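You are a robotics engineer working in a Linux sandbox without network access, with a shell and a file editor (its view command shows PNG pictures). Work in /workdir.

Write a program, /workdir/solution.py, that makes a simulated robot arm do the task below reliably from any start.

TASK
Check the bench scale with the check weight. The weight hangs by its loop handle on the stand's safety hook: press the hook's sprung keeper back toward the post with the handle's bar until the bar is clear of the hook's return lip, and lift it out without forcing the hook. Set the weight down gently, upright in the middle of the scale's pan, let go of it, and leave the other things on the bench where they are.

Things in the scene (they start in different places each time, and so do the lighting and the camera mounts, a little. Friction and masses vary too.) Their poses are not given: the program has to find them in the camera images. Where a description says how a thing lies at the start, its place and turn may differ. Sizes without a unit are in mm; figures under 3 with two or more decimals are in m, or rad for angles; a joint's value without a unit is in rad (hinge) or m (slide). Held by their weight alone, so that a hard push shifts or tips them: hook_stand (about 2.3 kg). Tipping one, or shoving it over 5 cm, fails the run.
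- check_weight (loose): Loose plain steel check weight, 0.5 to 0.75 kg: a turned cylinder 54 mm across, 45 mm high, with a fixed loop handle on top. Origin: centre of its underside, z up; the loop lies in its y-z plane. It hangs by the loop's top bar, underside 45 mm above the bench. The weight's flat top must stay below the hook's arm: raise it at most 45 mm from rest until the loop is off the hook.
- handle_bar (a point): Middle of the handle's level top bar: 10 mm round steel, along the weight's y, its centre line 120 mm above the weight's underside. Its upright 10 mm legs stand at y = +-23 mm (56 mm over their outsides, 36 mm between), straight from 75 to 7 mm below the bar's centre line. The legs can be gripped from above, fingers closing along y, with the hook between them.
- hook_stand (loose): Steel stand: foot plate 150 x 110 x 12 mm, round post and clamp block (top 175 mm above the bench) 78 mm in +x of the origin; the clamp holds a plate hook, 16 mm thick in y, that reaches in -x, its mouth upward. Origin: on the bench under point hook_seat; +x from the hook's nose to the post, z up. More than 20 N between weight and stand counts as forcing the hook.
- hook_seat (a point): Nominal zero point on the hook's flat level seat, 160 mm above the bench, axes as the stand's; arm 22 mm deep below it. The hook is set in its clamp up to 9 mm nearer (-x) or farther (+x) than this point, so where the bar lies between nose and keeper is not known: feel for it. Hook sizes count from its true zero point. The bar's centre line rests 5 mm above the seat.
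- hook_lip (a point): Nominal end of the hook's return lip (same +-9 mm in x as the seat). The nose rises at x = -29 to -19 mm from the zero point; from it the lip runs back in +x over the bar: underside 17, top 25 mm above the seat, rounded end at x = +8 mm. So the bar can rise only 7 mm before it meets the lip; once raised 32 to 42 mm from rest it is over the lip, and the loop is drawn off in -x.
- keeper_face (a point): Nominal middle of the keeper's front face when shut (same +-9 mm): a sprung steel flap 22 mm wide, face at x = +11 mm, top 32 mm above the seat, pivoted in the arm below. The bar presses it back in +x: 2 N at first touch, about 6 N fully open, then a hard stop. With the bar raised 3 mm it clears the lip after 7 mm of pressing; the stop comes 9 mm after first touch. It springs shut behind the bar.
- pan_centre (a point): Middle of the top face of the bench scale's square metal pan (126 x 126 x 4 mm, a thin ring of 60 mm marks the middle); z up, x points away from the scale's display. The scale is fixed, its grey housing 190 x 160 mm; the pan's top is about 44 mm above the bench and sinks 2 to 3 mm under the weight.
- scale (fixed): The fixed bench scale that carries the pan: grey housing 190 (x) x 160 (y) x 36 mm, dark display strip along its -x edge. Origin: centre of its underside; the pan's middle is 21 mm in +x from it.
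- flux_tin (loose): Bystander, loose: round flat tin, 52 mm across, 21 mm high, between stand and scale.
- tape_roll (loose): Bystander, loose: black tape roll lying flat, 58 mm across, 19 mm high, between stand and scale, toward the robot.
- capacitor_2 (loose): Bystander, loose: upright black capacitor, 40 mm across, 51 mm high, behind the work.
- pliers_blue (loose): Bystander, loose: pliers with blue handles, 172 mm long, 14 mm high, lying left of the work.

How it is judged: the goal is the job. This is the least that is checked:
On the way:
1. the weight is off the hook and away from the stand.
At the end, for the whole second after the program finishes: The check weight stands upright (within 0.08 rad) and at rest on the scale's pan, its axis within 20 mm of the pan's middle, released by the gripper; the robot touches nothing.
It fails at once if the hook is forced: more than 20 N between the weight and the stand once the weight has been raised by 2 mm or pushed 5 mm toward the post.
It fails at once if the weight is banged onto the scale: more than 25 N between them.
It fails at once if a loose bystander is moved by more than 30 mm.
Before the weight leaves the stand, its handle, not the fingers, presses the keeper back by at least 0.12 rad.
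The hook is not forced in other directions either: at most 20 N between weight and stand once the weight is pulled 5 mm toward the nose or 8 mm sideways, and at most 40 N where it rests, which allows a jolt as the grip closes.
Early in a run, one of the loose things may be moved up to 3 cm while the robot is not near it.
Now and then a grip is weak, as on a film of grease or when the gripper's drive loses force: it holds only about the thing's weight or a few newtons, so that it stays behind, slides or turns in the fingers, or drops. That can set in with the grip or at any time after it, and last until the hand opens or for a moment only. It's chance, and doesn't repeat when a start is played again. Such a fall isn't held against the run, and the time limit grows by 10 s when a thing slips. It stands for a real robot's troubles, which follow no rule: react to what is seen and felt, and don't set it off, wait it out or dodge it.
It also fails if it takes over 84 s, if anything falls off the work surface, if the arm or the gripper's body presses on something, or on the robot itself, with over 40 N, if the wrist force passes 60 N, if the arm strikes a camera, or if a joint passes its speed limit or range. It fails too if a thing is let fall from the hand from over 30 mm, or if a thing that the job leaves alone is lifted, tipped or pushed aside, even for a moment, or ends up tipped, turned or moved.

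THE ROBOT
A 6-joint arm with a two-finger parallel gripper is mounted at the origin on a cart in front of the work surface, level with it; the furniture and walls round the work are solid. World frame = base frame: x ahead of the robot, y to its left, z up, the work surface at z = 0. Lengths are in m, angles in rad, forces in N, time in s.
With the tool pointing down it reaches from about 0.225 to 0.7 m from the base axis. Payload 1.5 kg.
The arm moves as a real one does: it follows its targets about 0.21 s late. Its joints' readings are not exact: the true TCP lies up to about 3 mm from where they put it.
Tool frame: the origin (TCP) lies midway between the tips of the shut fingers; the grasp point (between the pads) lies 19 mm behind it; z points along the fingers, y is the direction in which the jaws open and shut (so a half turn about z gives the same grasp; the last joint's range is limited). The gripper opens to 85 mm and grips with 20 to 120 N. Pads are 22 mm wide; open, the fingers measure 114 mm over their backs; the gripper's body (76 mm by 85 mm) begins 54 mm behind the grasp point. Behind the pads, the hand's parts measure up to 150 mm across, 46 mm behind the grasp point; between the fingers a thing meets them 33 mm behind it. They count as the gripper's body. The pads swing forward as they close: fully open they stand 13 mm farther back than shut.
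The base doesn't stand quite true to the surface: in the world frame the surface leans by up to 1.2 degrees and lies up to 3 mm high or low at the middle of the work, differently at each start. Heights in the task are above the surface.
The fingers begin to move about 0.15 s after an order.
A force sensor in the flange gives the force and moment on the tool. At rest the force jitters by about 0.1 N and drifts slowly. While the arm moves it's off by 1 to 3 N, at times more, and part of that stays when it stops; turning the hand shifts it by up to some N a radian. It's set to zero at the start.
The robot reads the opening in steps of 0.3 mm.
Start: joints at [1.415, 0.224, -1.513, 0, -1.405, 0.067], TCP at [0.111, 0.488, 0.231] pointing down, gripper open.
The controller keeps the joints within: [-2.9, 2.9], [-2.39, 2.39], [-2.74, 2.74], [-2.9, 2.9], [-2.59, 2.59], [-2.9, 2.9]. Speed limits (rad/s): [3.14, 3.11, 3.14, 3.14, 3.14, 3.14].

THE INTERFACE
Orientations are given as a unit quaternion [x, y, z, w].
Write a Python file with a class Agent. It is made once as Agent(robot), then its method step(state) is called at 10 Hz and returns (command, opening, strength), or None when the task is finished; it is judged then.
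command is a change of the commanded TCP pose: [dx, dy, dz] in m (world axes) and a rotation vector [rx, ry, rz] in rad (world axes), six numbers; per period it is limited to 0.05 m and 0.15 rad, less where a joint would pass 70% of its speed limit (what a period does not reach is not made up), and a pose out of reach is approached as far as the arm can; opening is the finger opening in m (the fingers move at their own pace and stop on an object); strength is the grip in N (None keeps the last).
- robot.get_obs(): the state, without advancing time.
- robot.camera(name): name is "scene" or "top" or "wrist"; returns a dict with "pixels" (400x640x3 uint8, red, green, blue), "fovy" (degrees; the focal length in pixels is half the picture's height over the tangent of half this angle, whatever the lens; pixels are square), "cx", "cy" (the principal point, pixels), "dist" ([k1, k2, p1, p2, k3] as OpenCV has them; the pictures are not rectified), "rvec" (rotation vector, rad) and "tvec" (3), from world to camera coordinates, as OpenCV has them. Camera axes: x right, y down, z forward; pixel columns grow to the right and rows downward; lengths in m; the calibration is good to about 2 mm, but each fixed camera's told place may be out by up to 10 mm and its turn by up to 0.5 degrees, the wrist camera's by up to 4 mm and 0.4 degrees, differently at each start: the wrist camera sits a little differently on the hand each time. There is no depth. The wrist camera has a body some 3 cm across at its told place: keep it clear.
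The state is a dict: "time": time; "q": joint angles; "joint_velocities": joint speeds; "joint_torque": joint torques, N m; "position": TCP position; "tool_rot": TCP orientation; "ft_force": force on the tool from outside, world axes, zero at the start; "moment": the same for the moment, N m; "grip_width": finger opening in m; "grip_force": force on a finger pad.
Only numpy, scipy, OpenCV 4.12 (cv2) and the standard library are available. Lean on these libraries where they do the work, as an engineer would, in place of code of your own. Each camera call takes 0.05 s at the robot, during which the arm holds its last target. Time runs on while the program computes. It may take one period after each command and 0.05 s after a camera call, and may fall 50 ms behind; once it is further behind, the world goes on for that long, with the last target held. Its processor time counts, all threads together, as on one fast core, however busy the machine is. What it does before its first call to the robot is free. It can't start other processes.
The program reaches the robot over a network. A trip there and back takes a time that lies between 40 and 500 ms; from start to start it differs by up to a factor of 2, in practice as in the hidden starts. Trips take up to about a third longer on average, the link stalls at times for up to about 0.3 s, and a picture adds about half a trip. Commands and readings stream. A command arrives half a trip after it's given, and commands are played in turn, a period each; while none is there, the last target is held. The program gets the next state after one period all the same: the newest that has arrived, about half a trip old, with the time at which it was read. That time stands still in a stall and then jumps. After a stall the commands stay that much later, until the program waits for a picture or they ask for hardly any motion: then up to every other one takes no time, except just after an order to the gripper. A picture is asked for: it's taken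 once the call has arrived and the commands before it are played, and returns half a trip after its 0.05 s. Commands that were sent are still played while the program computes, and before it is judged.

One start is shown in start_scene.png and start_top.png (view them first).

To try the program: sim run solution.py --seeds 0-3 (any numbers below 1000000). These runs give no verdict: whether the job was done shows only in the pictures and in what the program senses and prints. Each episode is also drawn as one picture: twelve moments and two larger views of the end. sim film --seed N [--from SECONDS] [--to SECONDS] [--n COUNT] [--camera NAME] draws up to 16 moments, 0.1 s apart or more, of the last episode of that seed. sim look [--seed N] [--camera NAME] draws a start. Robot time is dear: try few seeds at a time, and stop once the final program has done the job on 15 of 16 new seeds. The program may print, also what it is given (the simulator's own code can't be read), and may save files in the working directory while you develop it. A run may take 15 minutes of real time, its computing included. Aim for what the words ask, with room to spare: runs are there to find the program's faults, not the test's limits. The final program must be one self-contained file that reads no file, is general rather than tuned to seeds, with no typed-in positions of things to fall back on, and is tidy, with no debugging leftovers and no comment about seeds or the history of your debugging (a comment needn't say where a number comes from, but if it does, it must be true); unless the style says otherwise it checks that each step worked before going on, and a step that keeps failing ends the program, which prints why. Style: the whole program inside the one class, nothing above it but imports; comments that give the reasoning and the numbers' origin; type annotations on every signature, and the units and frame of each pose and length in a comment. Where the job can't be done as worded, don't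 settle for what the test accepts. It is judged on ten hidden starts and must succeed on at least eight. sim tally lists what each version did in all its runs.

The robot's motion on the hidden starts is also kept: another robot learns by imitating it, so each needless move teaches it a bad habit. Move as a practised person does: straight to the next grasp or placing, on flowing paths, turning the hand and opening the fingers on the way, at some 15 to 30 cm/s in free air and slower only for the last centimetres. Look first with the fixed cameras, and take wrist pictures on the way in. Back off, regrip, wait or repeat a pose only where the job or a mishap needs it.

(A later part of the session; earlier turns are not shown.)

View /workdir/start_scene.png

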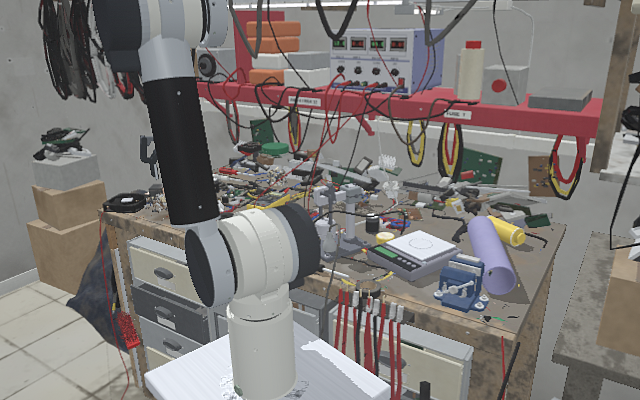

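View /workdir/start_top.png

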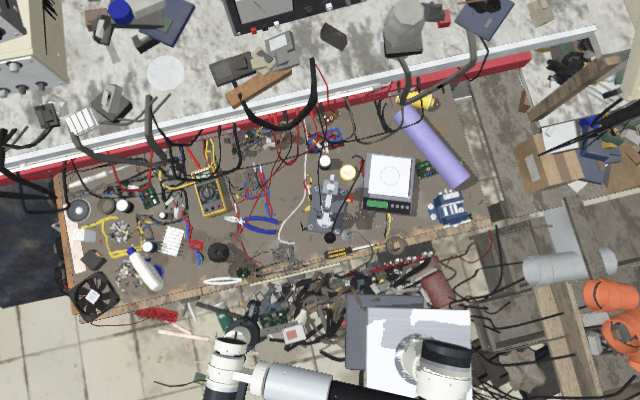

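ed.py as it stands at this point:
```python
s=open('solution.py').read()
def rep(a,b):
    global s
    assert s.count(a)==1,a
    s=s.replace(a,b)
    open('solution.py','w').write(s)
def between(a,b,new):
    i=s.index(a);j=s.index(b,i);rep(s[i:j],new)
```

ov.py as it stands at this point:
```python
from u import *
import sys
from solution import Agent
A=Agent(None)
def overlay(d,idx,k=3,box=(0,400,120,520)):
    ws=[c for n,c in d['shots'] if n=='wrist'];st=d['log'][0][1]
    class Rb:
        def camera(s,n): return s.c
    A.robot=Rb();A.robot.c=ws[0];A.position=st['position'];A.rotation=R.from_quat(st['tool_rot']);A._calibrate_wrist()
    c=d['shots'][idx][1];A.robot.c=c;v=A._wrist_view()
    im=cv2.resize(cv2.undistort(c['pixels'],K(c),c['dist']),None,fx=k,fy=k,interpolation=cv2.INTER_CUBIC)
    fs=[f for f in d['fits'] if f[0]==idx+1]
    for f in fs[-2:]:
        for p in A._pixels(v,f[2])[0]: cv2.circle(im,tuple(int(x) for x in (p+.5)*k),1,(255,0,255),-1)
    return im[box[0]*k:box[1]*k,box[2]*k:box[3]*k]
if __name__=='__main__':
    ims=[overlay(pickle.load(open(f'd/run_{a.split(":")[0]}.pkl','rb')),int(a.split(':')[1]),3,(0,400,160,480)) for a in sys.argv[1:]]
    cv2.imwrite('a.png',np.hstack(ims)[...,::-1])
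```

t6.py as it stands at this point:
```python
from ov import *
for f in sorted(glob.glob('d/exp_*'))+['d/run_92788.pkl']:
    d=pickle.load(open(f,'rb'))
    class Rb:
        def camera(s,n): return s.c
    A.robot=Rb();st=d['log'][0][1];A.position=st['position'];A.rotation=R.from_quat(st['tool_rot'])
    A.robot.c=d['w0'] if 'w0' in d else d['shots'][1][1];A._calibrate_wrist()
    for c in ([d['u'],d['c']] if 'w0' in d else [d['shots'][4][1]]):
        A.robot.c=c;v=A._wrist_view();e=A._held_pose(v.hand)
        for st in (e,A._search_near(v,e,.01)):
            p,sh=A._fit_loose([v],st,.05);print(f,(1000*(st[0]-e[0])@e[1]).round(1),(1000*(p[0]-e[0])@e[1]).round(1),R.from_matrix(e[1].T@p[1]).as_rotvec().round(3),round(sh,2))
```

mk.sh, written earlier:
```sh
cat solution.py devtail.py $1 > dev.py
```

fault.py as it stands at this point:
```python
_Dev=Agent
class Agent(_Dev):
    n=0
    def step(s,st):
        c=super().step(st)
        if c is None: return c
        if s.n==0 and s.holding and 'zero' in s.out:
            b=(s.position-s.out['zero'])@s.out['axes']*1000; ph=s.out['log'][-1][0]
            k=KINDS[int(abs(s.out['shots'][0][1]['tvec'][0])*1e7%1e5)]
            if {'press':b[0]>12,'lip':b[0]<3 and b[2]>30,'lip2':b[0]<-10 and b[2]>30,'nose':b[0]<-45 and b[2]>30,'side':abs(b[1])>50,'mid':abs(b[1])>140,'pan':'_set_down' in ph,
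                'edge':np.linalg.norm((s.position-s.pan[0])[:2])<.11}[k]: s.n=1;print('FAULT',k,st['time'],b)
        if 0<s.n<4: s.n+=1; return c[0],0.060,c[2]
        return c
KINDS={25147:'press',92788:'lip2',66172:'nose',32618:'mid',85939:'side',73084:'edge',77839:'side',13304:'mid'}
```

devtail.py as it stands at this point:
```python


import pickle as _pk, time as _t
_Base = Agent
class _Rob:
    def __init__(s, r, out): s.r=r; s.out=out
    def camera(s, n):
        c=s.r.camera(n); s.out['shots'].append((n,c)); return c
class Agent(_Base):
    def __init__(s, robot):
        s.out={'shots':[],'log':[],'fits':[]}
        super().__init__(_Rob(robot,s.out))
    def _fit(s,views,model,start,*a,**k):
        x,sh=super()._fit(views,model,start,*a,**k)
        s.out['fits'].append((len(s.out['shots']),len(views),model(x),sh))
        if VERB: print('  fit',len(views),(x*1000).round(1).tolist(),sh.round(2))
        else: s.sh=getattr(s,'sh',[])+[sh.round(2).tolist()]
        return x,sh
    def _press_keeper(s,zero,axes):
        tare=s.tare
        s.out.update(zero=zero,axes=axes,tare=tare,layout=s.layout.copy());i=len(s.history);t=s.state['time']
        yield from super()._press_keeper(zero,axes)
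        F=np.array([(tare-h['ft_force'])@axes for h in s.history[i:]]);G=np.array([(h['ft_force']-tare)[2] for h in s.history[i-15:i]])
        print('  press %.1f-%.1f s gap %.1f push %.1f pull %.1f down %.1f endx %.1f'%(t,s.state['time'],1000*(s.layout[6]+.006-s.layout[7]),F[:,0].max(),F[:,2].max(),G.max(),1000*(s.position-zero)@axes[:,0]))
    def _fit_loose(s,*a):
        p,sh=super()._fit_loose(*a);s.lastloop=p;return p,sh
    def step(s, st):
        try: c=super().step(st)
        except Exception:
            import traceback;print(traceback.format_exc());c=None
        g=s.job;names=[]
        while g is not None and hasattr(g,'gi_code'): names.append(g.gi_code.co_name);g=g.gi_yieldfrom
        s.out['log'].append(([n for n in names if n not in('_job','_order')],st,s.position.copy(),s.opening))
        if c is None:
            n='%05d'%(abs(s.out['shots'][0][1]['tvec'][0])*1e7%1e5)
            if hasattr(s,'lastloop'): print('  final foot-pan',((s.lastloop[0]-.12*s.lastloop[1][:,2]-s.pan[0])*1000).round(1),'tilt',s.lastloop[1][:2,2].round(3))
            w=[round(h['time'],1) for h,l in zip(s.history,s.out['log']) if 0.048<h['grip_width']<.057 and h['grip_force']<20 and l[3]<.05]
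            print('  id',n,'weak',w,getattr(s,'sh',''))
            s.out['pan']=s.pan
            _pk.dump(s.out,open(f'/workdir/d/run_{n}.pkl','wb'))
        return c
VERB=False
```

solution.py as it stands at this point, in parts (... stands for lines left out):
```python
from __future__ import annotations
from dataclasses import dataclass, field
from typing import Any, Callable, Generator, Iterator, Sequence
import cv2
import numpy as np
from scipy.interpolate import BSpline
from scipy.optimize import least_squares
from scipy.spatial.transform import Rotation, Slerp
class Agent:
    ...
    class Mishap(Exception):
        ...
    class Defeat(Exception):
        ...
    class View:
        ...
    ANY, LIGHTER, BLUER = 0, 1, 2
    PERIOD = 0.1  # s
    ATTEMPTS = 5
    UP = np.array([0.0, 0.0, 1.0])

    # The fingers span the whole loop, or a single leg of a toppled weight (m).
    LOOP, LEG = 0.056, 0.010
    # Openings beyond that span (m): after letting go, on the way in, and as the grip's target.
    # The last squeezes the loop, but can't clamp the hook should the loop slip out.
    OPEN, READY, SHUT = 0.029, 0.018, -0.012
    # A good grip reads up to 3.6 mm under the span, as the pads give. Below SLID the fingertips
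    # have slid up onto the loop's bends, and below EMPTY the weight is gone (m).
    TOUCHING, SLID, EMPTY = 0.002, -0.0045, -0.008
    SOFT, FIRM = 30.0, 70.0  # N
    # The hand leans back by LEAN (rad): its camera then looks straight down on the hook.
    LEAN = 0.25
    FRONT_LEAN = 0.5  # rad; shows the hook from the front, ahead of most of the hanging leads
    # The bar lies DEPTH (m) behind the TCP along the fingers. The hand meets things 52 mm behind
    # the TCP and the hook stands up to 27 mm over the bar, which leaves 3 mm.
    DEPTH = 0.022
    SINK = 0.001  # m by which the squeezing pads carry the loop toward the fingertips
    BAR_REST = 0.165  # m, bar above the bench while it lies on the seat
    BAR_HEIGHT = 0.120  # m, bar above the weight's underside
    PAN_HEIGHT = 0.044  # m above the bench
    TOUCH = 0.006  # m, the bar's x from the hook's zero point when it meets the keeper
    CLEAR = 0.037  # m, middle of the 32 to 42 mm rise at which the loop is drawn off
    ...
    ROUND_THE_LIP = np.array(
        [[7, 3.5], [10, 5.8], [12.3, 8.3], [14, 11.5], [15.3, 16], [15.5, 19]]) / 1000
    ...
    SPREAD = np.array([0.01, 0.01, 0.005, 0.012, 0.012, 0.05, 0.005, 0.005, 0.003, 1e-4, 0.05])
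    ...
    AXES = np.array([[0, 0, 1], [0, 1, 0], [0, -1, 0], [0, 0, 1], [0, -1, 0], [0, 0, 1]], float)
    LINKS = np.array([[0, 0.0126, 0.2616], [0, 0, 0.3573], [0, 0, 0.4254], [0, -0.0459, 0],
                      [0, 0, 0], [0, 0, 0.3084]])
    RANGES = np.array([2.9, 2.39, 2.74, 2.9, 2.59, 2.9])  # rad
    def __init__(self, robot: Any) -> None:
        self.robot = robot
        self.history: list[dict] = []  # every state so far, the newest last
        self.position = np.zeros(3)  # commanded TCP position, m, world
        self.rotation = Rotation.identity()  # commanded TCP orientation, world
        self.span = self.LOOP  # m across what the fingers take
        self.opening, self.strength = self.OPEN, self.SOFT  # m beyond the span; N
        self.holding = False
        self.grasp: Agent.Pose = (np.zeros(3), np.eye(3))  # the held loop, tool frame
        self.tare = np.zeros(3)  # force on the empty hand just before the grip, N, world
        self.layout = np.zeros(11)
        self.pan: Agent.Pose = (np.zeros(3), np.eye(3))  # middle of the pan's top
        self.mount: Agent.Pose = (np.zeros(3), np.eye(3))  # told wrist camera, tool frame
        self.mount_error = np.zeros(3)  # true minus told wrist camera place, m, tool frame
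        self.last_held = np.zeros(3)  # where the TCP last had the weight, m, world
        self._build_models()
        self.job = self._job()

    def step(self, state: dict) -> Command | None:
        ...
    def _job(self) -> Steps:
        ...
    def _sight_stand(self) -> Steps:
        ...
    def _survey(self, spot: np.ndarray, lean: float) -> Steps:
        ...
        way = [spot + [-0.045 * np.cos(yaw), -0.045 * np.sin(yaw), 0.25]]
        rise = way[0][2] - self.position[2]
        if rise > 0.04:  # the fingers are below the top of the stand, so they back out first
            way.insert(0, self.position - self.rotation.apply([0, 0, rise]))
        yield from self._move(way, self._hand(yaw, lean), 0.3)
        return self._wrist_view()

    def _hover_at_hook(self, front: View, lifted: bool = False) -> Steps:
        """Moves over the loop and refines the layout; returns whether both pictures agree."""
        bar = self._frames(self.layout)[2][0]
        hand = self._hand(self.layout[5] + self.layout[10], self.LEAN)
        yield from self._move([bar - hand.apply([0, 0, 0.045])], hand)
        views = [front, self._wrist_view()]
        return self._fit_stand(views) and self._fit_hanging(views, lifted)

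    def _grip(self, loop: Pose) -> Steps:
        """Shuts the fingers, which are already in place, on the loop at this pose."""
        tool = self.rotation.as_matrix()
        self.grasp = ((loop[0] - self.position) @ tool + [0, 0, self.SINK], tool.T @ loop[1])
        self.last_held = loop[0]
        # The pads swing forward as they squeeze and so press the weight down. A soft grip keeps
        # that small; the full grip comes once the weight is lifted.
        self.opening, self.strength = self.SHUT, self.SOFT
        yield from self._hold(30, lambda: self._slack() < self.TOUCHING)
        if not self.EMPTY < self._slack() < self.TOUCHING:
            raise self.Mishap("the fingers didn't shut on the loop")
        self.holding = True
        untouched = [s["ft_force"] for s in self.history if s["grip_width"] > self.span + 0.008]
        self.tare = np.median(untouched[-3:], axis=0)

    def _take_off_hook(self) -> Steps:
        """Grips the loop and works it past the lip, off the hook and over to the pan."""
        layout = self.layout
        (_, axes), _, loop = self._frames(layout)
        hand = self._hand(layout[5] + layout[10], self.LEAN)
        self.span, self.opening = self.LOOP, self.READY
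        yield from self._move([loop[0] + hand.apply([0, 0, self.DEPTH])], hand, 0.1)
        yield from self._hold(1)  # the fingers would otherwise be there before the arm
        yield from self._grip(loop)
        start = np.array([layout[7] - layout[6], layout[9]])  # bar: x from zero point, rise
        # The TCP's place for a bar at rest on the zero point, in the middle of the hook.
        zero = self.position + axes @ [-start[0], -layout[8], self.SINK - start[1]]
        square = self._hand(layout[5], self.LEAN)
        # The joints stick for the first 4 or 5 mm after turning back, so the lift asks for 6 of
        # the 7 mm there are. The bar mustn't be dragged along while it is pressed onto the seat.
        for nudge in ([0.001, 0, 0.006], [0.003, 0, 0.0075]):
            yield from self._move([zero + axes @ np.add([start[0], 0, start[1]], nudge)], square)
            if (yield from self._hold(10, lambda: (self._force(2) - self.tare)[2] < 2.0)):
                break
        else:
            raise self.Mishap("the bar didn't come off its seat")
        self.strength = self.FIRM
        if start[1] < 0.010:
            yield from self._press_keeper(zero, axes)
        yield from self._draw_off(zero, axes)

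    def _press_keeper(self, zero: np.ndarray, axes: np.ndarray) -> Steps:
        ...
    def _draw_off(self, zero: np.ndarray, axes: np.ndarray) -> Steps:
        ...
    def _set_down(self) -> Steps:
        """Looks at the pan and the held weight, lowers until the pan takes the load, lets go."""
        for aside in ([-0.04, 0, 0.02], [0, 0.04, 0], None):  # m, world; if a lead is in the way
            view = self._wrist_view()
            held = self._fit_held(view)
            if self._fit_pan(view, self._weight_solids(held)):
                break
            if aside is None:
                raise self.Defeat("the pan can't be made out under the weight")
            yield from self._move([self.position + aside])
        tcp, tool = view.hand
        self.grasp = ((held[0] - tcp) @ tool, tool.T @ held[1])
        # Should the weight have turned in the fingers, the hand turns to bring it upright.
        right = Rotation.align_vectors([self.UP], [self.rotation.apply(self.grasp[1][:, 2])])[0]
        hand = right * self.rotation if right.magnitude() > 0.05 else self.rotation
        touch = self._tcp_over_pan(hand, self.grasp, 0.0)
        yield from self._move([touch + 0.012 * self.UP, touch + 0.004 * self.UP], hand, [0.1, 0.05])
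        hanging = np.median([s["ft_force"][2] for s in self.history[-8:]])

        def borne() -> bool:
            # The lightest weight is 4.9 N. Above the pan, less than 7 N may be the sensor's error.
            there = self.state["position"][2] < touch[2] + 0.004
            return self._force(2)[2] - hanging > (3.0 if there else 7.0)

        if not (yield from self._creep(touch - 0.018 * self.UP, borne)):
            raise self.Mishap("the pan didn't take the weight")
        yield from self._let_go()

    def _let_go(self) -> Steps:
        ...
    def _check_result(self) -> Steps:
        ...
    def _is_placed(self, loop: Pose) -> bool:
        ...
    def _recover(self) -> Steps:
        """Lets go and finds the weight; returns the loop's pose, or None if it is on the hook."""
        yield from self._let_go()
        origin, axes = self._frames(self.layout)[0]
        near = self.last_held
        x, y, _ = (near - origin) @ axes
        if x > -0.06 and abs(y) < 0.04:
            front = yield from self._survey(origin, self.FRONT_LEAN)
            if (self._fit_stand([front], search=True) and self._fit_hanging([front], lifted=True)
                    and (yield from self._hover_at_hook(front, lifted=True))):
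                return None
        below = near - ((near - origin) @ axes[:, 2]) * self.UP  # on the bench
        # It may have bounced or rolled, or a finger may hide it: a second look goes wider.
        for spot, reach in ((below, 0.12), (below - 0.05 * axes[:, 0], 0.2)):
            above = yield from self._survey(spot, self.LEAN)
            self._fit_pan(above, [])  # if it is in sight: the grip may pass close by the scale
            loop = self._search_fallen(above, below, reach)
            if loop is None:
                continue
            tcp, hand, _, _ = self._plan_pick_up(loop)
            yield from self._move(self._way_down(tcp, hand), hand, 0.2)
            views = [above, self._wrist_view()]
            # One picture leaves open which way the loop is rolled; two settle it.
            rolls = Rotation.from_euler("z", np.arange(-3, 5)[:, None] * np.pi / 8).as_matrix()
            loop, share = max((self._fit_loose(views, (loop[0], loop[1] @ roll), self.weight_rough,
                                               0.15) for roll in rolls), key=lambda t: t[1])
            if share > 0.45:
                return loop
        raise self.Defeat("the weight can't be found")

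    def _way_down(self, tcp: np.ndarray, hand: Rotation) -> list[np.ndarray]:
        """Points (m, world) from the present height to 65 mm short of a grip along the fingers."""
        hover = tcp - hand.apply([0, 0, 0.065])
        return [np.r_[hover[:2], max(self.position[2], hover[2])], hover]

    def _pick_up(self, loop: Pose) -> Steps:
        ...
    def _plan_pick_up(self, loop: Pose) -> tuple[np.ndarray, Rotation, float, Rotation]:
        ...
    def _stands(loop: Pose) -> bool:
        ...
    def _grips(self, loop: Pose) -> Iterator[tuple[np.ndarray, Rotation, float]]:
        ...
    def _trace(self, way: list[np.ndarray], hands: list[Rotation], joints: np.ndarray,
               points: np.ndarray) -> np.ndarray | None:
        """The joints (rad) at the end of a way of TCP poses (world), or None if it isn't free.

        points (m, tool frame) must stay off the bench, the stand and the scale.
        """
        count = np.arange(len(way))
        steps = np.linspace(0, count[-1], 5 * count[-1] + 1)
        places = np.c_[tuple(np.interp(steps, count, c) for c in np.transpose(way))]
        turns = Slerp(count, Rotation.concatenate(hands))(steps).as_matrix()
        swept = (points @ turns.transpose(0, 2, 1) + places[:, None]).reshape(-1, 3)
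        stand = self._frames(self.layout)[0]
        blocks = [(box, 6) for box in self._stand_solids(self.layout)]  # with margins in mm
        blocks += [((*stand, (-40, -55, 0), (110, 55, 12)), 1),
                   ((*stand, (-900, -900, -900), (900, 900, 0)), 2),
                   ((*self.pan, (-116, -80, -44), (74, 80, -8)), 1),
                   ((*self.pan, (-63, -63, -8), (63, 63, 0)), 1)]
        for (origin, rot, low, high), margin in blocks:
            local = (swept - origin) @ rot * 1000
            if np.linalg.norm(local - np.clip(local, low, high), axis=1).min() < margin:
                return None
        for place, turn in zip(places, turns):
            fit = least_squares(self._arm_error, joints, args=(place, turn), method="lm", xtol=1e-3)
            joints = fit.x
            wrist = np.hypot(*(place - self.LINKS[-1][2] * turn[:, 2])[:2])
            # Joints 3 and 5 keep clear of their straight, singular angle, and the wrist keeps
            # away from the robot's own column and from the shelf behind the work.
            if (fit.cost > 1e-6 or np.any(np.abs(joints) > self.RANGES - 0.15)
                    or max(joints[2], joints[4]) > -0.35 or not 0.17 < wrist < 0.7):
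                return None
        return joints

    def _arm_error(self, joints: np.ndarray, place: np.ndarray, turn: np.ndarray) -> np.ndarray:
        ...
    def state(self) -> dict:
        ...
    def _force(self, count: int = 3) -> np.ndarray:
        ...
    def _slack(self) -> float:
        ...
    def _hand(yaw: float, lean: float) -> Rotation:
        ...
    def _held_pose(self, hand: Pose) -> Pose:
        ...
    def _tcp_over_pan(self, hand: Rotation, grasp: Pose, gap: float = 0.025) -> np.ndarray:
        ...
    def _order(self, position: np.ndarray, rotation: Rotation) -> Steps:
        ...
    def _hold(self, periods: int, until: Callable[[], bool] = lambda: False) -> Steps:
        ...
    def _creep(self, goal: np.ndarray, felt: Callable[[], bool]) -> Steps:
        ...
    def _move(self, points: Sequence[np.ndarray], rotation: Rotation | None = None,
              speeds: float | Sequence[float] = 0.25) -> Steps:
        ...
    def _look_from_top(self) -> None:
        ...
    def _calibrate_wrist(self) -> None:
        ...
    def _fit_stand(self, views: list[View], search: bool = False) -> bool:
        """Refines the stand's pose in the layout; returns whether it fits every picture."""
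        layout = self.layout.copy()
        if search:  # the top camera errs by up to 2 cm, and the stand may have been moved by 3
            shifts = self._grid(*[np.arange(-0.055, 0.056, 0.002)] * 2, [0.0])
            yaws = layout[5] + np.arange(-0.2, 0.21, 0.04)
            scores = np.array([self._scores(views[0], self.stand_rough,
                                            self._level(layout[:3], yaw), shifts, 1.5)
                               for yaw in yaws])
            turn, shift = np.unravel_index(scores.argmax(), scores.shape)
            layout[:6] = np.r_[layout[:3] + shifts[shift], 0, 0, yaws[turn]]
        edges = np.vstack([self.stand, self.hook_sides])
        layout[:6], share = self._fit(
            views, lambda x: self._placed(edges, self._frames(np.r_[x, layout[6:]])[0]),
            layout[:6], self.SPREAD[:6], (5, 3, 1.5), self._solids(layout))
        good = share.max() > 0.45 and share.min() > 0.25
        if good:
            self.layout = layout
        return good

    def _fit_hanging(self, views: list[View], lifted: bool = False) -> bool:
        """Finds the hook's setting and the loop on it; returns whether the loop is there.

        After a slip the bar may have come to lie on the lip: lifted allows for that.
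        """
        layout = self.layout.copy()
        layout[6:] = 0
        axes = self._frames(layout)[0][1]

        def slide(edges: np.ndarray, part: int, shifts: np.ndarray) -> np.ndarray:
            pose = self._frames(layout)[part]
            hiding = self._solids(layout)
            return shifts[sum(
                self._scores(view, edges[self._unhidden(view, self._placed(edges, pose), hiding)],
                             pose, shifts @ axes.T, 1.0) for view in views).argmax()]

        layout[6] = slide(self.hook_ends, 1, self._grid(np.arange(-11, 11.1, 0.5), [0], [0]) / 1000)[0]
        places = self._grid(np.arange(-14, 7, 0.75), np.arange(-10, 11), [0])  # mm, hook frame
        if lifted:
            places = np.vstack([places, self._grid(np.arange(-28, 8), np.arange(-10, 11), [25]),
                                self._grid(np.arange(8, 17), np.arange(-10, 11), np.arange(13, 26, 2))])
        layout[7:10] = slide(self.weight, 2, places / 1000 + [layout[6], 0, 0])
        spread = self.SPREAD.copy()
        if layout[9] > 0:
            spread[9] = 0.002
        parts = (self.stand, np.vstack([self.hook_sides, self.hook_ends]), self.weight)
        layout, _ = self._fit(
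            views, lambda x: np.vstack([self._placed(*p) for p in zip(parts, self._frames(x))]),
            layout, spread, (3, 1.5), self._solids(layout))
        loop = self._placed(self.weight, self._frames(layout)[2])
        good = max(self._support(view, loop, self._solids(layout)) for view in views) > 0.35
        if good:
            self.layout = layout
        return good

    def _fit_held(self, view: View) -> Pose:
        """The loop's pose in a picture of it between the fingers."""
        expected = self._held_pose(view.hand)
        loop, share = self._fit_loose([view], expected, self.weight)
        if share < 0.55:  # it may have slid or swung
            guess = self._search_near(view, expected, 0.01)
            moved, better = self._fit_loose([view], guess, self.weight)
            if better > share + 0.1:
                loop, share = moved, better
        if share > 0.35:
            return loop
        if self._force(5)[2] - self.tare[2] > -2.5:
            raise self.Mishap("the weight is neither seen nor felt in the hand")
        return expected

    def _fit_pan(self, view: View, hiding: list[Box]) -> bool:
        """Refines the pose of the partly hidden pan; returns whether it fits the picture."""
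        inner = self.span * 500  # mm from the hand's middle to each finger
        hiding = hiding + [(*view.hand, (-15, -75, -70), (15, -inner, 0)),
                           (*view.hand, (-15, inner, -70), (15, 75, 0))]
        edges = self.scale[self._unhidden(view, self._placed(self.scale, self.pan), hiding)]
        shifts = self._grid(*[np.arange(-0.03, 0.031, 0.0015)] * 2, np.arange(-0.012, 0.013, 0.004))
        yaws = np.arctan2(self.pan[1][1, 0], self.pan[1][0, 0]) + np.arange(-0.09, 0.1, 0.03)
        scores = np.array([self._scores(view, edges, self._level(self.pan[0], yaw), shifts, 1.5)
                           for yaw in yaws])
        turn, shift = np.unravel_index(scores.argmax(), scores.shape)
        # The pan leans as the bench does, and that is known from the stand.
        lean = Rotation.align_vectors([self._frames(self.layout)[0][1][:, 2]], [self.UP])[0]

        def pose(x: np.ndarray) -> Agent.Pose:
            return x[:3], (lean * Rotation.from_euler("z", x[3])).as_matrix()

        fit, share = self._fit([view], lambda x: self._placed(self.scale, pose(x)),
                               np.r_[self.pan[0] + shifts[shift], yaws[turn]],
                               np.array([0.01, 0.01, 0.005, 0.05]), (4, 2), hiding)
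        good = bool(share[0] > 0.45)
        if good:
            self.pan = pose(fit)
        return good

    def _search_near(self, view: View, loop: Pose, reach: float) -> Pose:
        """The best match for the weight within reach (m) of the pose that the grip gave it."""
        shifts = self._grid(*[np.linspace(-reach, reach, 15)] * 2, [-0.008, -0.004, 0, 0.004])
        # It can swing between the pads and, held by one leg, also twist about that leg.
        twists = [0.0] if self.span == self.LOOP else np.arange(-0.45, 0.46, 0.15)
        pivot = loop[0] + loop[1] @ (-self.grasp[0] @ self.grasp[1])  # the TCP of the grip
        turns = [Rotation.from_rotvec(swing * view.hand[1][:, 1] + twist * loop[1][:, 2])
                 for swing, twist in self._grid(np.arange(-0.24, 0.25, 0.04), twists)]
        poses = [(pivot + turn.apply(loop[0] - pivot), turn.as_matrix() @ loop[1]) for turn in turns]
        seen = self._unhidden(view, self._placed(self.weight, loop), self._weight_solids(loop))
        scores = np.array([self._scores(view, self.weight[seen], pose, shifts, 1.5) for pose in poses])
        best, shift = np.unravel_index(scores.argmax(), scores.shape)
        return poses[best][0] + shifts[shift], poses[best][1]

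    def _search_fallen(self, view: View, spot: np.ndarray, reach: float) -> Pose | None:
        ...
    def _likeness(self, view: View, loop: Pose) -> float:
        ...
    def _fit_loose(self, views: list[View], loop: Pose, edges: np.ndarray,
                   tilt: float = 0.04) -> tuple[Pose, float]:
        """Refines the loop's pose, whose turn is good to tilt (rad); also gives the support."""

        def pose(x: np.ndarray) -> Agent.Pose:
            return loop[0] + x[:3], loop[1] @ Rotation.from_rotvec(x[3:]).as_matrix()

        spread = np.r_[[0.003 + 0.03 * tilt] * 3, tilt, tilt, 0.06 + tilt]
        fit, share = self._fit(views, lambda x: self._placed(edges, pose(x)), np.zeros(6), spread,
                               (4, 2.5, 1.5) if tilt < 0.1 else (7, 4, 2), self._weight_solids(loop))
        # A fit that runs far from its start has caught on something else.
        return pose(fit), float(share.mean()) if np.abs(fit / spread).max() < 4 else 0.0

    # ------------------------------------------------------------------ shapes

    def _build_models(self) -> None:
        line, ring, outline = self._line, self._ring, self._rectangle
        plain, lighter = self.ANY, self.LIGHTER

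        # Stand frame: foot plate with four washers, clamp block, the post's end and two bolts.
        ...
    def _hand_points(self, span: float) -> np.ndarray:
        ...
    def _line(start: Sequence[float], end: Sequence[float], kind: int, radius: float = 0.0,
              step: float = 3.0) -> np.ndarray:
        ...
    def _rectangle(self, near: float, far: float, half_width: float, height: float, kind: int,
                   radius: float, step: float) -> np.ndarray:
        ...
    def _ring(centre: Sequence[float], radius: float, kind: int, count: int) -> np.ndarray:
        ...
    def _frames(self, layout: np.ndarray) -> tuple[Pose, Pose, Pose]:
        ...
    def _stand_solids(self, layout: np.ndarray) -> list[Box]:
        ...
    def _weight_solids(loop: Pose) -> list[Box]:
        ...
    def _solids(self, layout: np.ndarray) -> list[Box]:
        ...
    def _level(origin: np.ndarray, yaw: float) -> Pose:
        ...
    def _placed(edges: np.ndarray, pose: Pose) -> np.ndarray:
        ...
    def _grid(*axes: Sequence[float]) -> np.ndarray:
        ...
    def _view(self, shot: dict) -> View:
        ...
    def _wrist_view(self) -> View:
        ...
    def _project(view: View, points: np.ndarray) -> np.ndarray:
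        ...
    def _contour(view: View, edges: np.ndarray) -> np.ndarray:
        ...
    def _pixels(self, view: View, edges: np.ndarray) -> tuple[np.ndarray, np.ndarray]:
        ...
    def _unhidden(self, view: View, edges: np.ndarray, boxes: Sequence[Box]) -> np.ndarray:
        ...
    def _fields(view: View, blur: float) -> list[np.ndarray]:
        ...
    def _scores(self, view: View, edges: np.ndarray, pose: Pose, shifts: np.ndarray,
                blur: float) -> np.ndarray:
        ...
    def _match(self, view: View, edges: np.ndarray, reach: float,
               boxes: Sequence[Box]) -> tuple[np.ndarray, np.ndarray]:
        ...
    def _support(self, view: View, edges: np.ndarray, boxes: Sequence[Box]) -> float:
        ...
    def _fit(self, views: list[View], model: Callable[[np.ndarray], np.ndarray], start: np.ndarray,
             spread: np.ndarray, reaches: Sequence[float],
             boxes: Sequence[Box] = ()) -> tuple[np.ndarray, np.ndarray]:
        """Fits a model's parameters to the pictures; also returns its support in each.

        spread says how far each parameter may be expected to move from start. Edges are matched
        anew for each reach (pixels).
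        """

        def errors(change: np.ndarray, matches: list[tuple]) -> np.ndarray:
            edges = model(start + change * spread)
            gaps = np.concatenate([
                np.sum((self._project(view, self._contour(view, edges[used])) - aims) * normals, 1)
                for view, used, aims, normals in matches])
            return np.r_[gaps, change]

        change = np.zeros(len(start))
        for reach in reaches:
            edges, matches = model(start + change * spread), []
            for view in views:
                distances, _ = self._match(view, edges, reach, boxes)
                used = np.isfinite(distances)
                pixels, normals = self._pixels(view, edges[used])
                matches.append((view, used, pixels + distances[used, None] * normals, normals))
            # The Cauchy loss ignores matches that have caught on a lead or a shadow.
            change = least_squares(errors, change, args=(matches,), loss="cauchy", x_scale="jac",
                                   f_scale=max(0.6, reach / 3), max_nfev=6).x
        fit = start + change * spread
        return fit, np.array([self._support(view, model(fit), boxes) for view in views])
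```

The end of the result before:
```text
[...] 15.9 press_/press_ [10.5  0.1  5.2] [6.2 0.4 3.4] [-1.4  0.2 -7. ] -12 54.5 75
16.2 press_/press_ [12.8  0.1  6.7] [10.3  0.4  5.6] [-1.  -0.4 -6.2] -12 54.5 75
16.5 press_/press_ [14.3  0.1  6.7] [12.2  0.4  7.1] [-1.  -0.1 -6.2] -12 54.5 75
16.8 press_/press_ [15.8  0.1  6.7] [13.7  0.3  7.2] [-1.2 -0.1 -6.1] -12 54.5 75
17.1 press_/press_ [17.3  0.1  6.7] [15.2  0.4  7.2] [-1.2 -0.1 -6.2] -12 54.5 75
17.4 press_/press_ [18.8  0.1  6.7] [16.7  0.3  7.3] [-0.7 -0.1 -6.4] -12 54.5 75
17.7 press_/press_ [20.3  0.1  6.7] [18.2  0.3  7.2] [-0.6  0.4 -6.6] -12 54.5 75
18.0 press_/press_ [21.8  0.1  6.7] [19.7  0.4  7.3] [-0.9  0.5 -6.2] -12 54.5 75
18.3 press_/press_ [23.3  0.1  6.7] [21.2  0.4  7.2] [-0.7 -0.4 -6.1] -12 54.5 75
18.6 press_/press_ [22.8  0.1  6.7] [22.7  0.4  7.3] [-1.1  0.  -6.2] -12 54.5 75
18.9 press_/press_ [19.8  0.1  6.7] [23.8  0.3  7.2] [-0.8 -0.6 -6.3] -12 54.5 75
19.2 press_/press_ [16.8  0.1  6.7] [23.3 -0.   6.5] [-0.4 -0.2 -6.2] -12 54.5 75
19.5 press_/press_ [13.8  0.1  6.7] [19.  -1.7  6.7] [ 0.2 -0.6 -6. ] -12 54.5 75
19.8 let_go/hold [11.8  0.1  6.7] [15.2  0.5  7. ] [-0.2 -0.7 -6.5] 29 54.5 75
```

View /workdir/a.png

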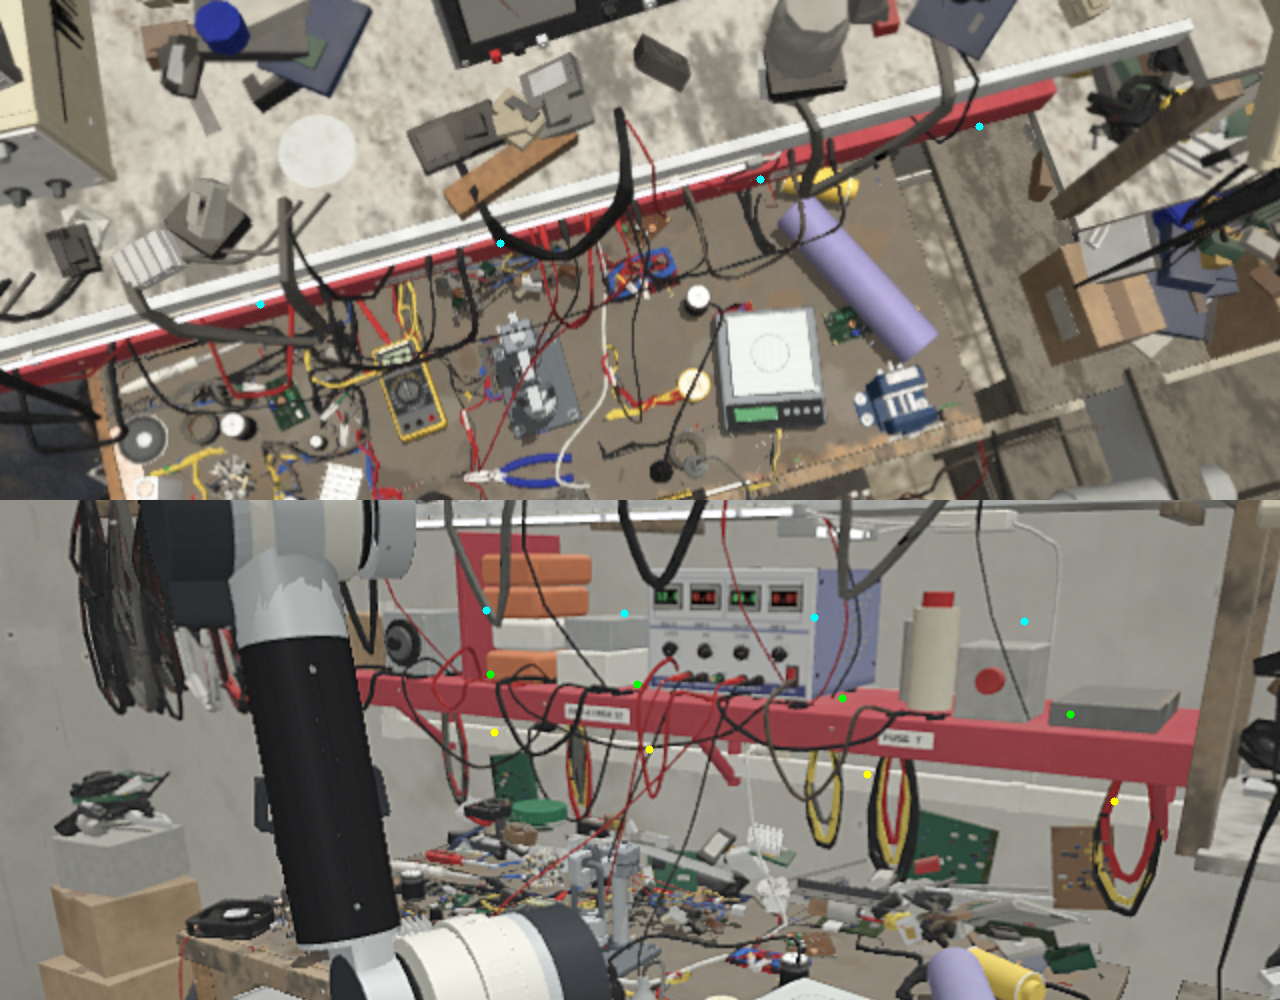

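```bash
cd /workdir; python3 - <<'E'
from ed import rep,between
import ed
between("    def _fit_hanging","    def _fit_held",'''    def _fit_hanging(self, views: list[View], slipped: bool = False) -> bool:
        """Finds the hook's setting and the loop on it; returns whether the loop is there."""
        bare = np.r_[self.layout[:6], np.zeros(5)]
        axes = self._frames(bare)[0][1]

        def slide(edges: np.ndarray, part: int, layout: np.ndarray,
                  shifts: np.ndarray) -> tuple[float, np.ndarray]:
            """The best score and shift (m, stand frame) for one part of a layout."""
            pose, hiding = self._frames(layout)[part], self._solids(layout)
            scores = sum(
                self._scores(view, edges[self._unhidden(view, self._placed(edges, pose), hiding)],
                             pose, shifts @ axes.T, 1.0) for view in views)
            return scores.max(), shifts[scores.argmax()]

        bare[6] = slide(self.hook_ends, 1, bare,
                        self._grid(np.arange(-0.011, 0.0111, 0.0005), [0], [0]))[1][0]
        # Where the bar may lie: the middle and half the range of x from the zero point, and the
        # rise (m). After a slip it may be on the lip or in the notch between lip and keeper, and
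        # the loop may have twisted until its legs meet the hook, at 0.97 rad.
        rests = [(-0.004, 0.011, 0.0)]
        rests += [(-0.010, 0.018, 0.025), (0.012, 0.004, 0.019)] if slipped else []
        twists = np.arange(-1, 1.01, 0.1) if slipped else [0.0]
        parts = (self.stand, np.vstack([self.hook_sides, self.hook_ends]), self.weight)
        results = []
        for middle, half, rise in rests:
            shifts = self._grid(np.arange(-half, half, 0.00075), np.arange(-10, 11) / 1000, [0])
            starts = [np.r_[bare[:7], bare[6] + middle, 0, rise, twist] for twist in twists]
            (_, shift), layout = max(((slide(self.weight, 2, s, shifts), s) for s in starts),
                                     key=lambda t: t[0][0])
            layout[7:10] += shift
            spread = self.SPREAD.copy()
            spread[9] = 0.003 if middle > 0 else spread[9]  # the notch has no set height
            layout, _ = self._fit(
                views, lambda x: np.vstack([self._placed(*p) for p in zip(parts, self._frames(x))]),
                layout, spread, (3, 1.5), self._solids(layout))
            loop = self._placed(self.weight, self._frames(layout)[2])
            results.append((np.mean([self._support(v, loop, self._solids(layout)) for v in views]),
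                            layout))
        share, layout = max(results, key=lambda t: t[0])
        if share > 0.35:
            self.layout = layout
        return share > 0.35

''')
ed.s=ed.s.replace('lifted: bool','slipped: bool').replace('lifted=True','slipped=True').replace('views, lifted)','views, slipped)')
rep("def _fit_hanging(self, views","def _fit_hanging(self, views")
E
cat > t9.py <<'E'
from ov import *
import time
ims=[]
for f,idx in(('d/f2/run_13304.pkl',(4,5)),('d/f2/run_92788.pkl',(4,5)),('d/f2/run_92788.pkl',(6,7)),('d/f2/run_25147.pkl',(4,5)),('d/f1/run_66172.pkl',(4,))):
    d=pickle.load(open(f,'rb'));d['fits']=[];vs=[];A.layout=d['layout'].copy()
    for i in idx:
        im=overlay(d,i,3,(0,400,0,640)).copy();vs.append(A._wrist_view())
        o=A._support;r=[]
        def sp(v,e,b):
            s=o(v,e,b)
            if len(e)==len(A.weight): r.append(round(s,2))
            return s
        A._support=sp;t=time.time()
        print(f,A._fit_stand(vs,len(vs)==1),A._fit_hanging(vs,True),(A.layout[6:]*1000).round(1),r,round(time.time()-t,2));del A._support
        if i==idx[0]:
            for q in A._pixels(vs[-1],A._placed(A.weight,A._frames(A.layout)[2]))[0]: cv2.circle(im,tuple(int(x*3+1.5) for x in q),1,(255,0,255),-1)
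            ims.append(im[350:950,720:1110])
cv2.imwrite('a.png',np.hstack(ims)[...,::-1])
E
python3 t9.py
```

View /workdir/a.png

```text
d/f2/run_13304.pkl True True [   1.8   -4.2    0.2   -0.  -729.1] [0.75, 0.4, 0.31] 0.19
d/f2/run_13304.pkl True True [   1.5   -4.4    0.3   -0.  -730.8] [0.79, 0.66, 0.32, 0.3, 0.27, 0.16] 0.26
d/f2/run_92788.pkl True True [ -5.7 -14.1  -0.6  25.   18.2] [0.49, 0.53, 0.29] 0.2
d/f2/run_92788.pkl True True [ -6.5 -15.3  -0.4  26.8  17.5] [0.28, 0.52, 0.57, 0.68, 0.28, 0.23] 0.26
d/f2/run_92788.pkl True True [-5.7 -0.1  0.3  0.   1.8] [0.55, 0.35, 0.42] 0.19
d/f2/run_92788.pkl True True [-6.7 -0.8  0.4  0.   2.9] [0.53, 0.43, 0.12, 0.28, 0.25, 0.26] 0.26
d/f2/run_25147.pkl True True [ 0.9  6.2  1.6 -0.   0.4] [0.61, 0.36, 0.29] 0.19
d/f2/run_25147.pkl True True [-0.   5.2  1.9  0.  -2. ] [0.5, 0.48, 0.3, 0.17, 0.15, 0.27] 0.26
d/f1/run_66172.pkl True False [ -1.3  -2.7  -0.9   0.1 -24.6] [0.15, 0.24, 0.3] 0.19
```

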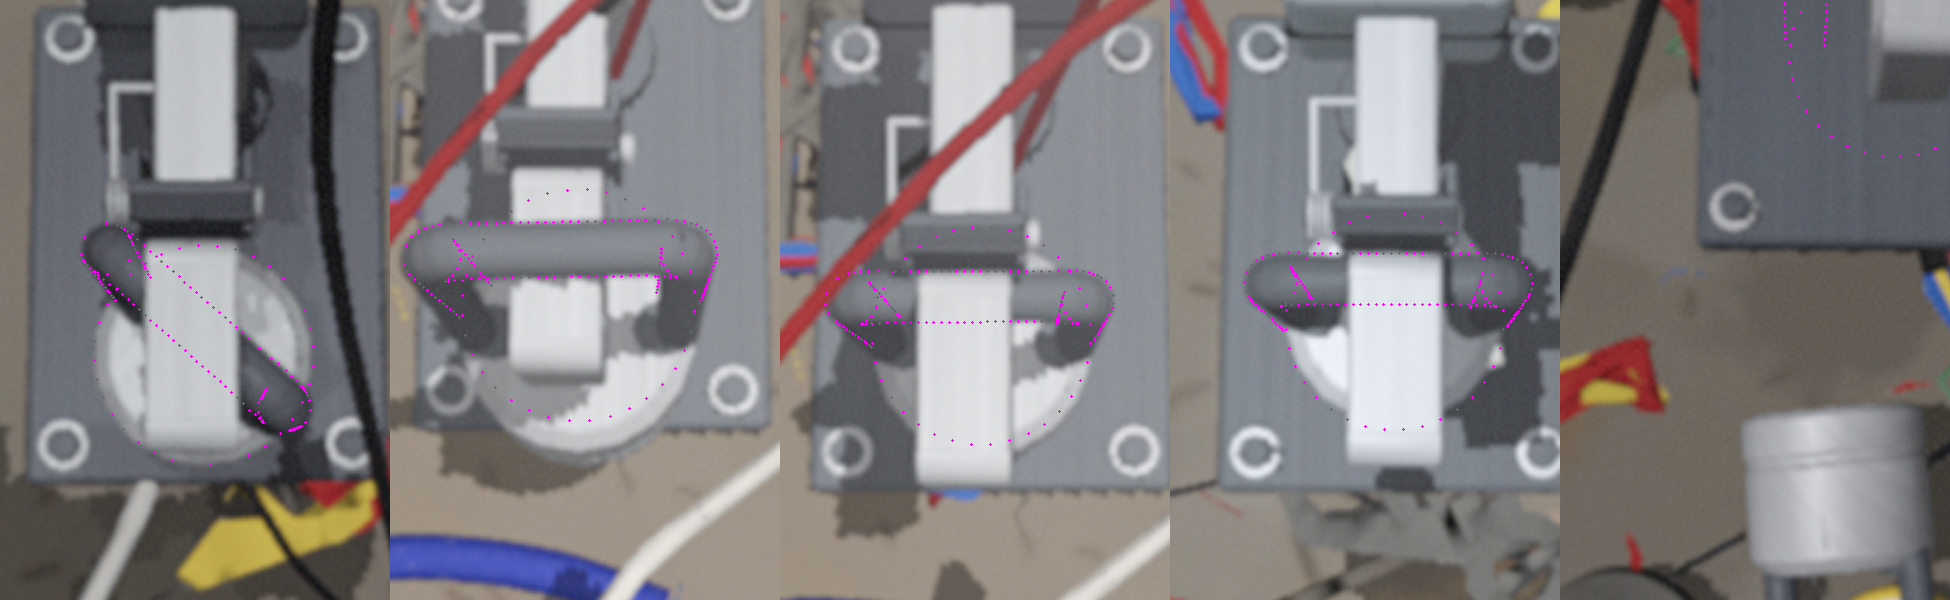

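```bash
cd /workdir; python3 - <<'E'
from ed import rep,between
import ed
between("            results.append((np.mean","    def _fit_held",'''            results.append(([self._support(v, loop, self._solids(layout)) for v in views], layout))
        shares, layout = max(results, key=lambda t: sum(t[0]))
        good = max(shares) > 0.38
        if good:
            self.layout = layout
        return good

''')
between("        def errors(change","        change = np.zeros",'''        def errors(change: np.ndarray, matches: list[tuple], scale: float) -> np.ndarray:
            edges = model(start + change * spread)
            gaps = np.concatenate([
                np.sum((self._project(view, self._contour(view, edges[used])) - aims) * normals, 1)
                for view, used, aims, normals in matches])
            # A Cauchy loss, which ignores matches that have caught on a lead or a shadow. It is
            # written out since SciPy's own would also loosen the tie to the start.
            return np.r_[np.sign(gaps) * scale * np.sqrt(np.log1p((gaps / scale) ** 2)), change]

''')
between("            # The Cauchy loss ignores","        fit = start + change",'''            change = least_squares(errors, change, args=(matches, max(0.6, reach / 3)),
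                                   x_scale="jac", max_nfev=8).x
''')
between("        # A fit that runs far","    # ------------------------------------------------------------------ shapes",'''        return pose(fit), float(share.min())

''')
rep("0.029, 0.018, -0.012","0.029, 0.018, -0.008")
rep("0.002, -0.0045, -0.008","0.002, -0.0045, -0.0065")
rep("The last squeezes the loop, but can't clamp the hook should the loop slip out.","The last is no narrower than a firm grip needs: should the loop slip, the fingers then\n    # neither clamp the hook nor twist the loop far.")
rep("wrist < 0.7:","wrist < 0.6:")
rep("away from the robot's own column and from the shelf behind the work.","away from the robot's own column and from the shelf, 0.7 m from the base axis.")
between("        bar = self._frames(self.layout)[2][0]\n        hand","        yield from self._move([bar - hand",'''        bar, hand = self._frames(self.layout)[2][0], self._hand_at_hook()
''')
rep('''    def _grip(self''','''    def _hand_at_hook(self) -> Rotation:
        """The hand's turn for the hanging loop; beyond 0.6 rad a pad would meet the keeper."""
        return self._hand(self.layout[5] + np.clip(self.layout[10], -0.6, 0.6), self.LEAN)

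    def _grip(self''')
between("        layout = self.layout\n        (_, axes), _, loop","        # The joints stick",'''        layout, hand = self.layout, self._hand_at_hook()
        _, (hook, axes), loop = self._frames(layout)
        # What the hand doesn't follow of a twist makes the 46 mm between the legs' axes look less.
        self.span = self.LEG + 0.046 * abs(hand.apply([0, 1, 0]) @ loop[1][:, 1])
        self.opening = self.READY
        yield from self._move([loop[0] + hand.apply([0, 0, self.DEPTH])], hand, 0.1)
        yield from self._hold(1)  # the fingers would otherwise be there before the arm
        yield from self._grip(loop)
        start = np.array([layout[7] - layout[6], layout[9]])  # the bar's x and rise, m, hook frame
        # The lift also sets the bar square to the hook and in its middle. zero is the TCP's
        # place for such a bar at rest on the hook's zero point.
        square = Rotation.from_euler("z", -layout[10]) * hand
        zero = hook + self.BAR_REST * axes[:, 2] - square.apply(self.grasp[0])
''')
rep("[0.0] if self.span == self.LOOP else np.arange(-0.45, 0.46, 0.15)","np.arange(-0.45, 0.46, 0.15) if self.span == self.LEG else [0.0]")
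between("            loop = self._search_fallen(above","        raise self.Defeat(\"the weight can't be found",'''            loop = self._search_fallen(above, below, reach)
            loop = yield from self._close_in(above, loop)
            if loop is not None:
                return loop
''')
rep('''    def _way_down(self''','''    def _close_in(self, view: View, loop: Pose | None) -> Steps:
        """Approaches a weight seen in a view; returns its loop's pose once two pictures agree."""
        for _ in range(3):  # a toppled weight may still be rolling
            if loop is None:
                break
            tcp, hand, _, _ = self._plan_pick_up(loop)
            yield from self._move(self._way_down(tcp, hand), hand, 0.2)
            close = self._wrist_view()
            body = loop[0] - 0.097 * loop[1][:, 2]
            again = self._search_fallen(close, self._on_bench(body), 0.06)
            # One picture leaves open which way the loop is rolled; two settle it.
            fit, share = max((self._fit_loose([view, close], guess, self.weight_rough, 0.15)
                              for guess in (loop, again) if guess is not None), key=lambda t: t[1])
            if share > 0.5:
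                return fit
            view, loop = close, again
        return None

    def _on_bench(self, point: np.ndarray) -> np.ndarray:
        """The place on the bench below a point (m, world)."""
        origin, axes = self._frames(self.layout)[0]
        return point - ((point - origin) @ axes[:, 2]) * self.UP

    def _way_down(self''')
rep('''        near = self.last_held
        x, y, _ = (near - origin) @ axes''','''        x, y, _ = (self.last_held - origin) @ axes''')
rep("below = near - ((near - origin) @ axes[:, 2]) * self.UP  # on the bench","below = self._on_bench(self.last_held)")
rep('''            if self._fit_pan(view, self._weight_solids(held)):
''','''            # A toppled weight, held aslant, hides most of the pan, but that was measured before.
            if (self.pan_measured and self.span == self.LEG
                    or self._fit_pan(view, self._weight_solids(held)) or self.pan_measured):
''')
rep('''            self.pan = pose(fit)
''','''            self.pan, self.pan_measured = pose(fit), True
''')
rep('''        self.mount: Agent.Pose''','''        self.pan_measured = False  # whether the wrist camera has seen it
        self.mount: Agent.Pose''')
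E
python3 t9.py; python3 t6.py 2>&1 | tail -3
python3 - <<'E'
s=open('fault.py').read()
s=s.replace("        if 0<s.n<4:","        if 0<s.n<4:").replace("KINDS={25147:'press',92788:'lip2',66172:'nose',32618:'mid',85939:'side',73084:'edge',77839:'side',13304:'mid'}","KINDS={25147:'mid',92788:'lip2',66172:'nose',32618:'mid',85939:'side',73084:'edge',77839:'mid',13304:'mid'}")
open('fault.py','w').write(s)
E
sed -i "s/l\[3\]<.05\]/l[3]<0]/; s/getattr(s,'sh','')/getattr(s,'sh',[])[:8],getattr(s,'sh',[])[-3:]/" devtail.py
sh mk.sh fault.py; sim run dev.py --seeds 0-2,5-7 | cut -c1-420
```

```text
d/f2/run_13304.pkl True True [   1.8   -4.2    0.2   -0.  -729.1] [0.73, 0.4, 0.32] 0.24
d/f2/run_13304.pkl True True [   1.5   -4.4    0.3   -0.  -730.6] [0.75, 0.66, 0.32, 0.3, 0.28, 0.16] 0.31
d/f2/run_92788.pkl True True [ -5.7 -14.2  -0.6  25.   18.6] [0.46, 0.56, 0.27] 0.24
d/f2/run_92788.pkl True True [ -6.4 -15.1  -0.4  25.   11.1] [0.31, 0.51, 0.51, 0.68, 0.33, 0.25] 0.33
d/f2/run_92788.pkl True True [-5.7 -0.1  0.3  0.   2. ] [0.55, 0.35, 0.39] 0.25
d/f2/run_92788.pkl True True [-6.7 -0.7  0.4  0.   1.7] [0.53, 0.43, 0.11, 0.31, 0.28, 0.23] 0.32
d/f2/run_25147.pkl True True [ 0.9  6.1  1.6 -0.   0.9] [0.6, 0.37, 0.29] 0.24
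d/f2/run_25147.pkl True True [-0.   5.2  1.9  0.  -3. ] [0.52, 0.46, 0.31, 0.18, 0.16, 0.29] 0.33
d/f1/run_66172.pkl True False [ -1.3  -2.7  -0.9   0.1 -24.6] [0.18, 0.23, 0.32] 0.24
    return np.hstack([edges[:, :3] @ rot.T + origin, edges[:, 3:6] @ rot.T, edges[:, 6:]])
                      ~~~~~^^^^^^^
TypeError: 'float' object is not subscriptable
seed 0: ran (20.37 s, 3.43 s of it while the program computed)
  peaks (forces smoothed over 0.04 s; joint_speed as a share of its limit): {'wrist_N': 9.79, 'joint_speed': 0.32}
  printed:
      press 7.4-10.0 s gap 8.9 push 4.2 pull 7.1 down 9.7 endx 15.5
    FAULT mid 12.0083 [ -28.93344263 -141.31397      37.        ]
    12.8 s: the weight slipped out of the fingers; looking for the weight again.
    Giving up: the weight can't be found.
      final foot-pan [-98.3 230.1 -10.3] tilt [-0.172 -0.985]
      id 25147 weak [] [[0.91], [0.9], [0.83], [0.85, 0.86], [0.77, 0.77], [0.96], [0.28], [0.39]] [[0.53], [0.38], [0.39]]
seed 1: ran (22.76 s, 1.18 s of it while the program computed)
  peaks (forces smoothed over 0.04 s; joint_speed as a share of its limit): {'wrist_N': 7.08, 'joint_speed': 0.22}
  printed:
      press 6.5-8.1 s gap 1.9 push 3.7 pull 7.1 down 7.4 endx 15.5
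    FAULT lip2 8.8 [-1.41256281e+01 -3.52580682e-16  3.70000000e+01]
    9.5 s: the weight slipped out of the fingers; looking for the weight again.
    The weight stands in the middle of the pan.
      final foot-pan [-0.3 -0.1 -4.3] tilt [0.012 0.008]
      id 92788 weak [] [[0.86], [0.86], [0.78], [0.79, 0.79], [0.71, 0.72], [0.8], [0.71], [0.72]] [[0.65], [0.77], [0.81]]
seed 2: ran (31.57 s, 4.14 s of it while the program computed)
  peaks (forces smoothed over 0.04 s; joint_speed as a share of its limit): {'wrist_N': 8.52, 'joint_speed': 0.23}
  printed:
      press 7.9-10.0 s gap 7.3 push 4.3 pull 6.8 down 8.4 endx 15.5
    FAULT nose 11.0917 [-5.24323965e+01  2.17152685e-14  3.70000000e+01]
    11.9 s: the weight slipped out of the fingers; looking for the weight again.
    Giving up: the weight can't be found.
      final foot-pan [  -2.2 -234.4  -25.3] tilt [-0.968  0.238]
      id 66172 weak [7.1, 11.8] [[0.9], [0.93], [0.89], [0.9, 0.89], [0.87, 0.8], [0.93], [0.55], [0.42]] [[0.67, 0.2], [0.53, 0.23], [0.45, 0.17]]
seed 5: ran (30.76 s, 2.26 s of it while the program computed)
  peaks (forces smoothed over 0.04 s; joint_speed as a share of its limit): {'wrist_N': 8.38, 'joint_speed': 0.23}
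  printed:
      press 7.1-9.4 s gap 14.0 push 3.6 pull 8.1 down 8.3 endx 15.5
    FAULT edge 11.7167 [-19.68427428 213.38046379  36.27304488]
    12.4 s: the weight slipped out of the fingers; looking for the weight again.
    Giving up: the pan can't be made out under the weight.
      final foot-pan [-36.9  26.6  59.1] tilt [ 0.004 -0.003]
      id 73084 weak [] [[0.79], [0.86], [0.85], [0.86, 0.84], [0.79, 0.83], [0.88], [0.7], [0.47]] [[0.53], [0.58], [0.03]]
seed 6: ran (18.44 s, 3.08 s of it while the program computed)
  peaks (forces smoothed over 0.04 s; joint_speed as a share of its limit): {'wrist_N': 8.67, 'joint_speed': 0.19}
  printed:
      press 6.8-8.8 s gap 7.0 push 4.9 pull 7.4 down 9.9 endx 15.5
    FAULT mid 10.8333 [ -43.57957088 -143.6784789    37.        ]
    11.5 s: the weight is neither seen nor felt in the hand; looking for the weight again.
    Giving up: the weight can't be found.
      final foot-pan [-155.1  -33.4  -10.2] tilt [-0.679 -0.733]
      id 77839 weak [] [[0.78], [0.81], [0.76], [0.78, 0.86], [0.74, 0.78], [0.28], [0.34], [0.94]] [[0.18], [0.25], [0.24]]
seed 7: ran (44.01 s, 6.06 s of it while the program computed)
  peaks (forces smoothed over 0.04 s; joint_speed as a share of its limit): {'wrist_N': 8.14, 'joint_speed': 0.66}
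  printed:
      press 7.2-9.4 s gap 9.7 push 3.3 pull 8.0 down 8.3 endx 15.5
    FAULT mid 11.3917 [ -41.40449972 -141.14529876   37.        ]
    12.2 s: the weight slipped out of the fingers; looking for the weight again.
    23.3 s: the weight slipped out of the fingers; looking for the weight again.
    Giving up: the pan can't be made out under the weight.
      final foot-pan [-40.4  30.5  60.3] tilt [0.015 0.02 ]
      id 13304 weak [12.1] [[0.85], [0.86], [0.85], [0.85, 0.81], [0.73, 0.76], [0.81], [0.62], [0.47]] [[0.55], [0.52], [0.03]]
seed 0 drawn, picture: /workdir/pics/film_49_0.png
seed 1 drawn, picture: /workdir/pics/film_49_1.png
seed 2 drawn, picture: /workdir/pics/film_49_2.png
seed 5 drawn, picture: /workdir/pics/film_49_5.png
seed 6 drawn, picture: /workdir/pics/film_49_6.png
seed 7 drawn, picture: /workdir/pics/film_49_7.png
6 run
Traceback (most recent call last):
  File "<stdin>", line 30, in <module>
  File "/workdir/ed.py", line 4, in rep
    assert s.count(a)==1,a
           ^^^^^^^^^^^^^
AssertionError: wrist < 0.7:
```

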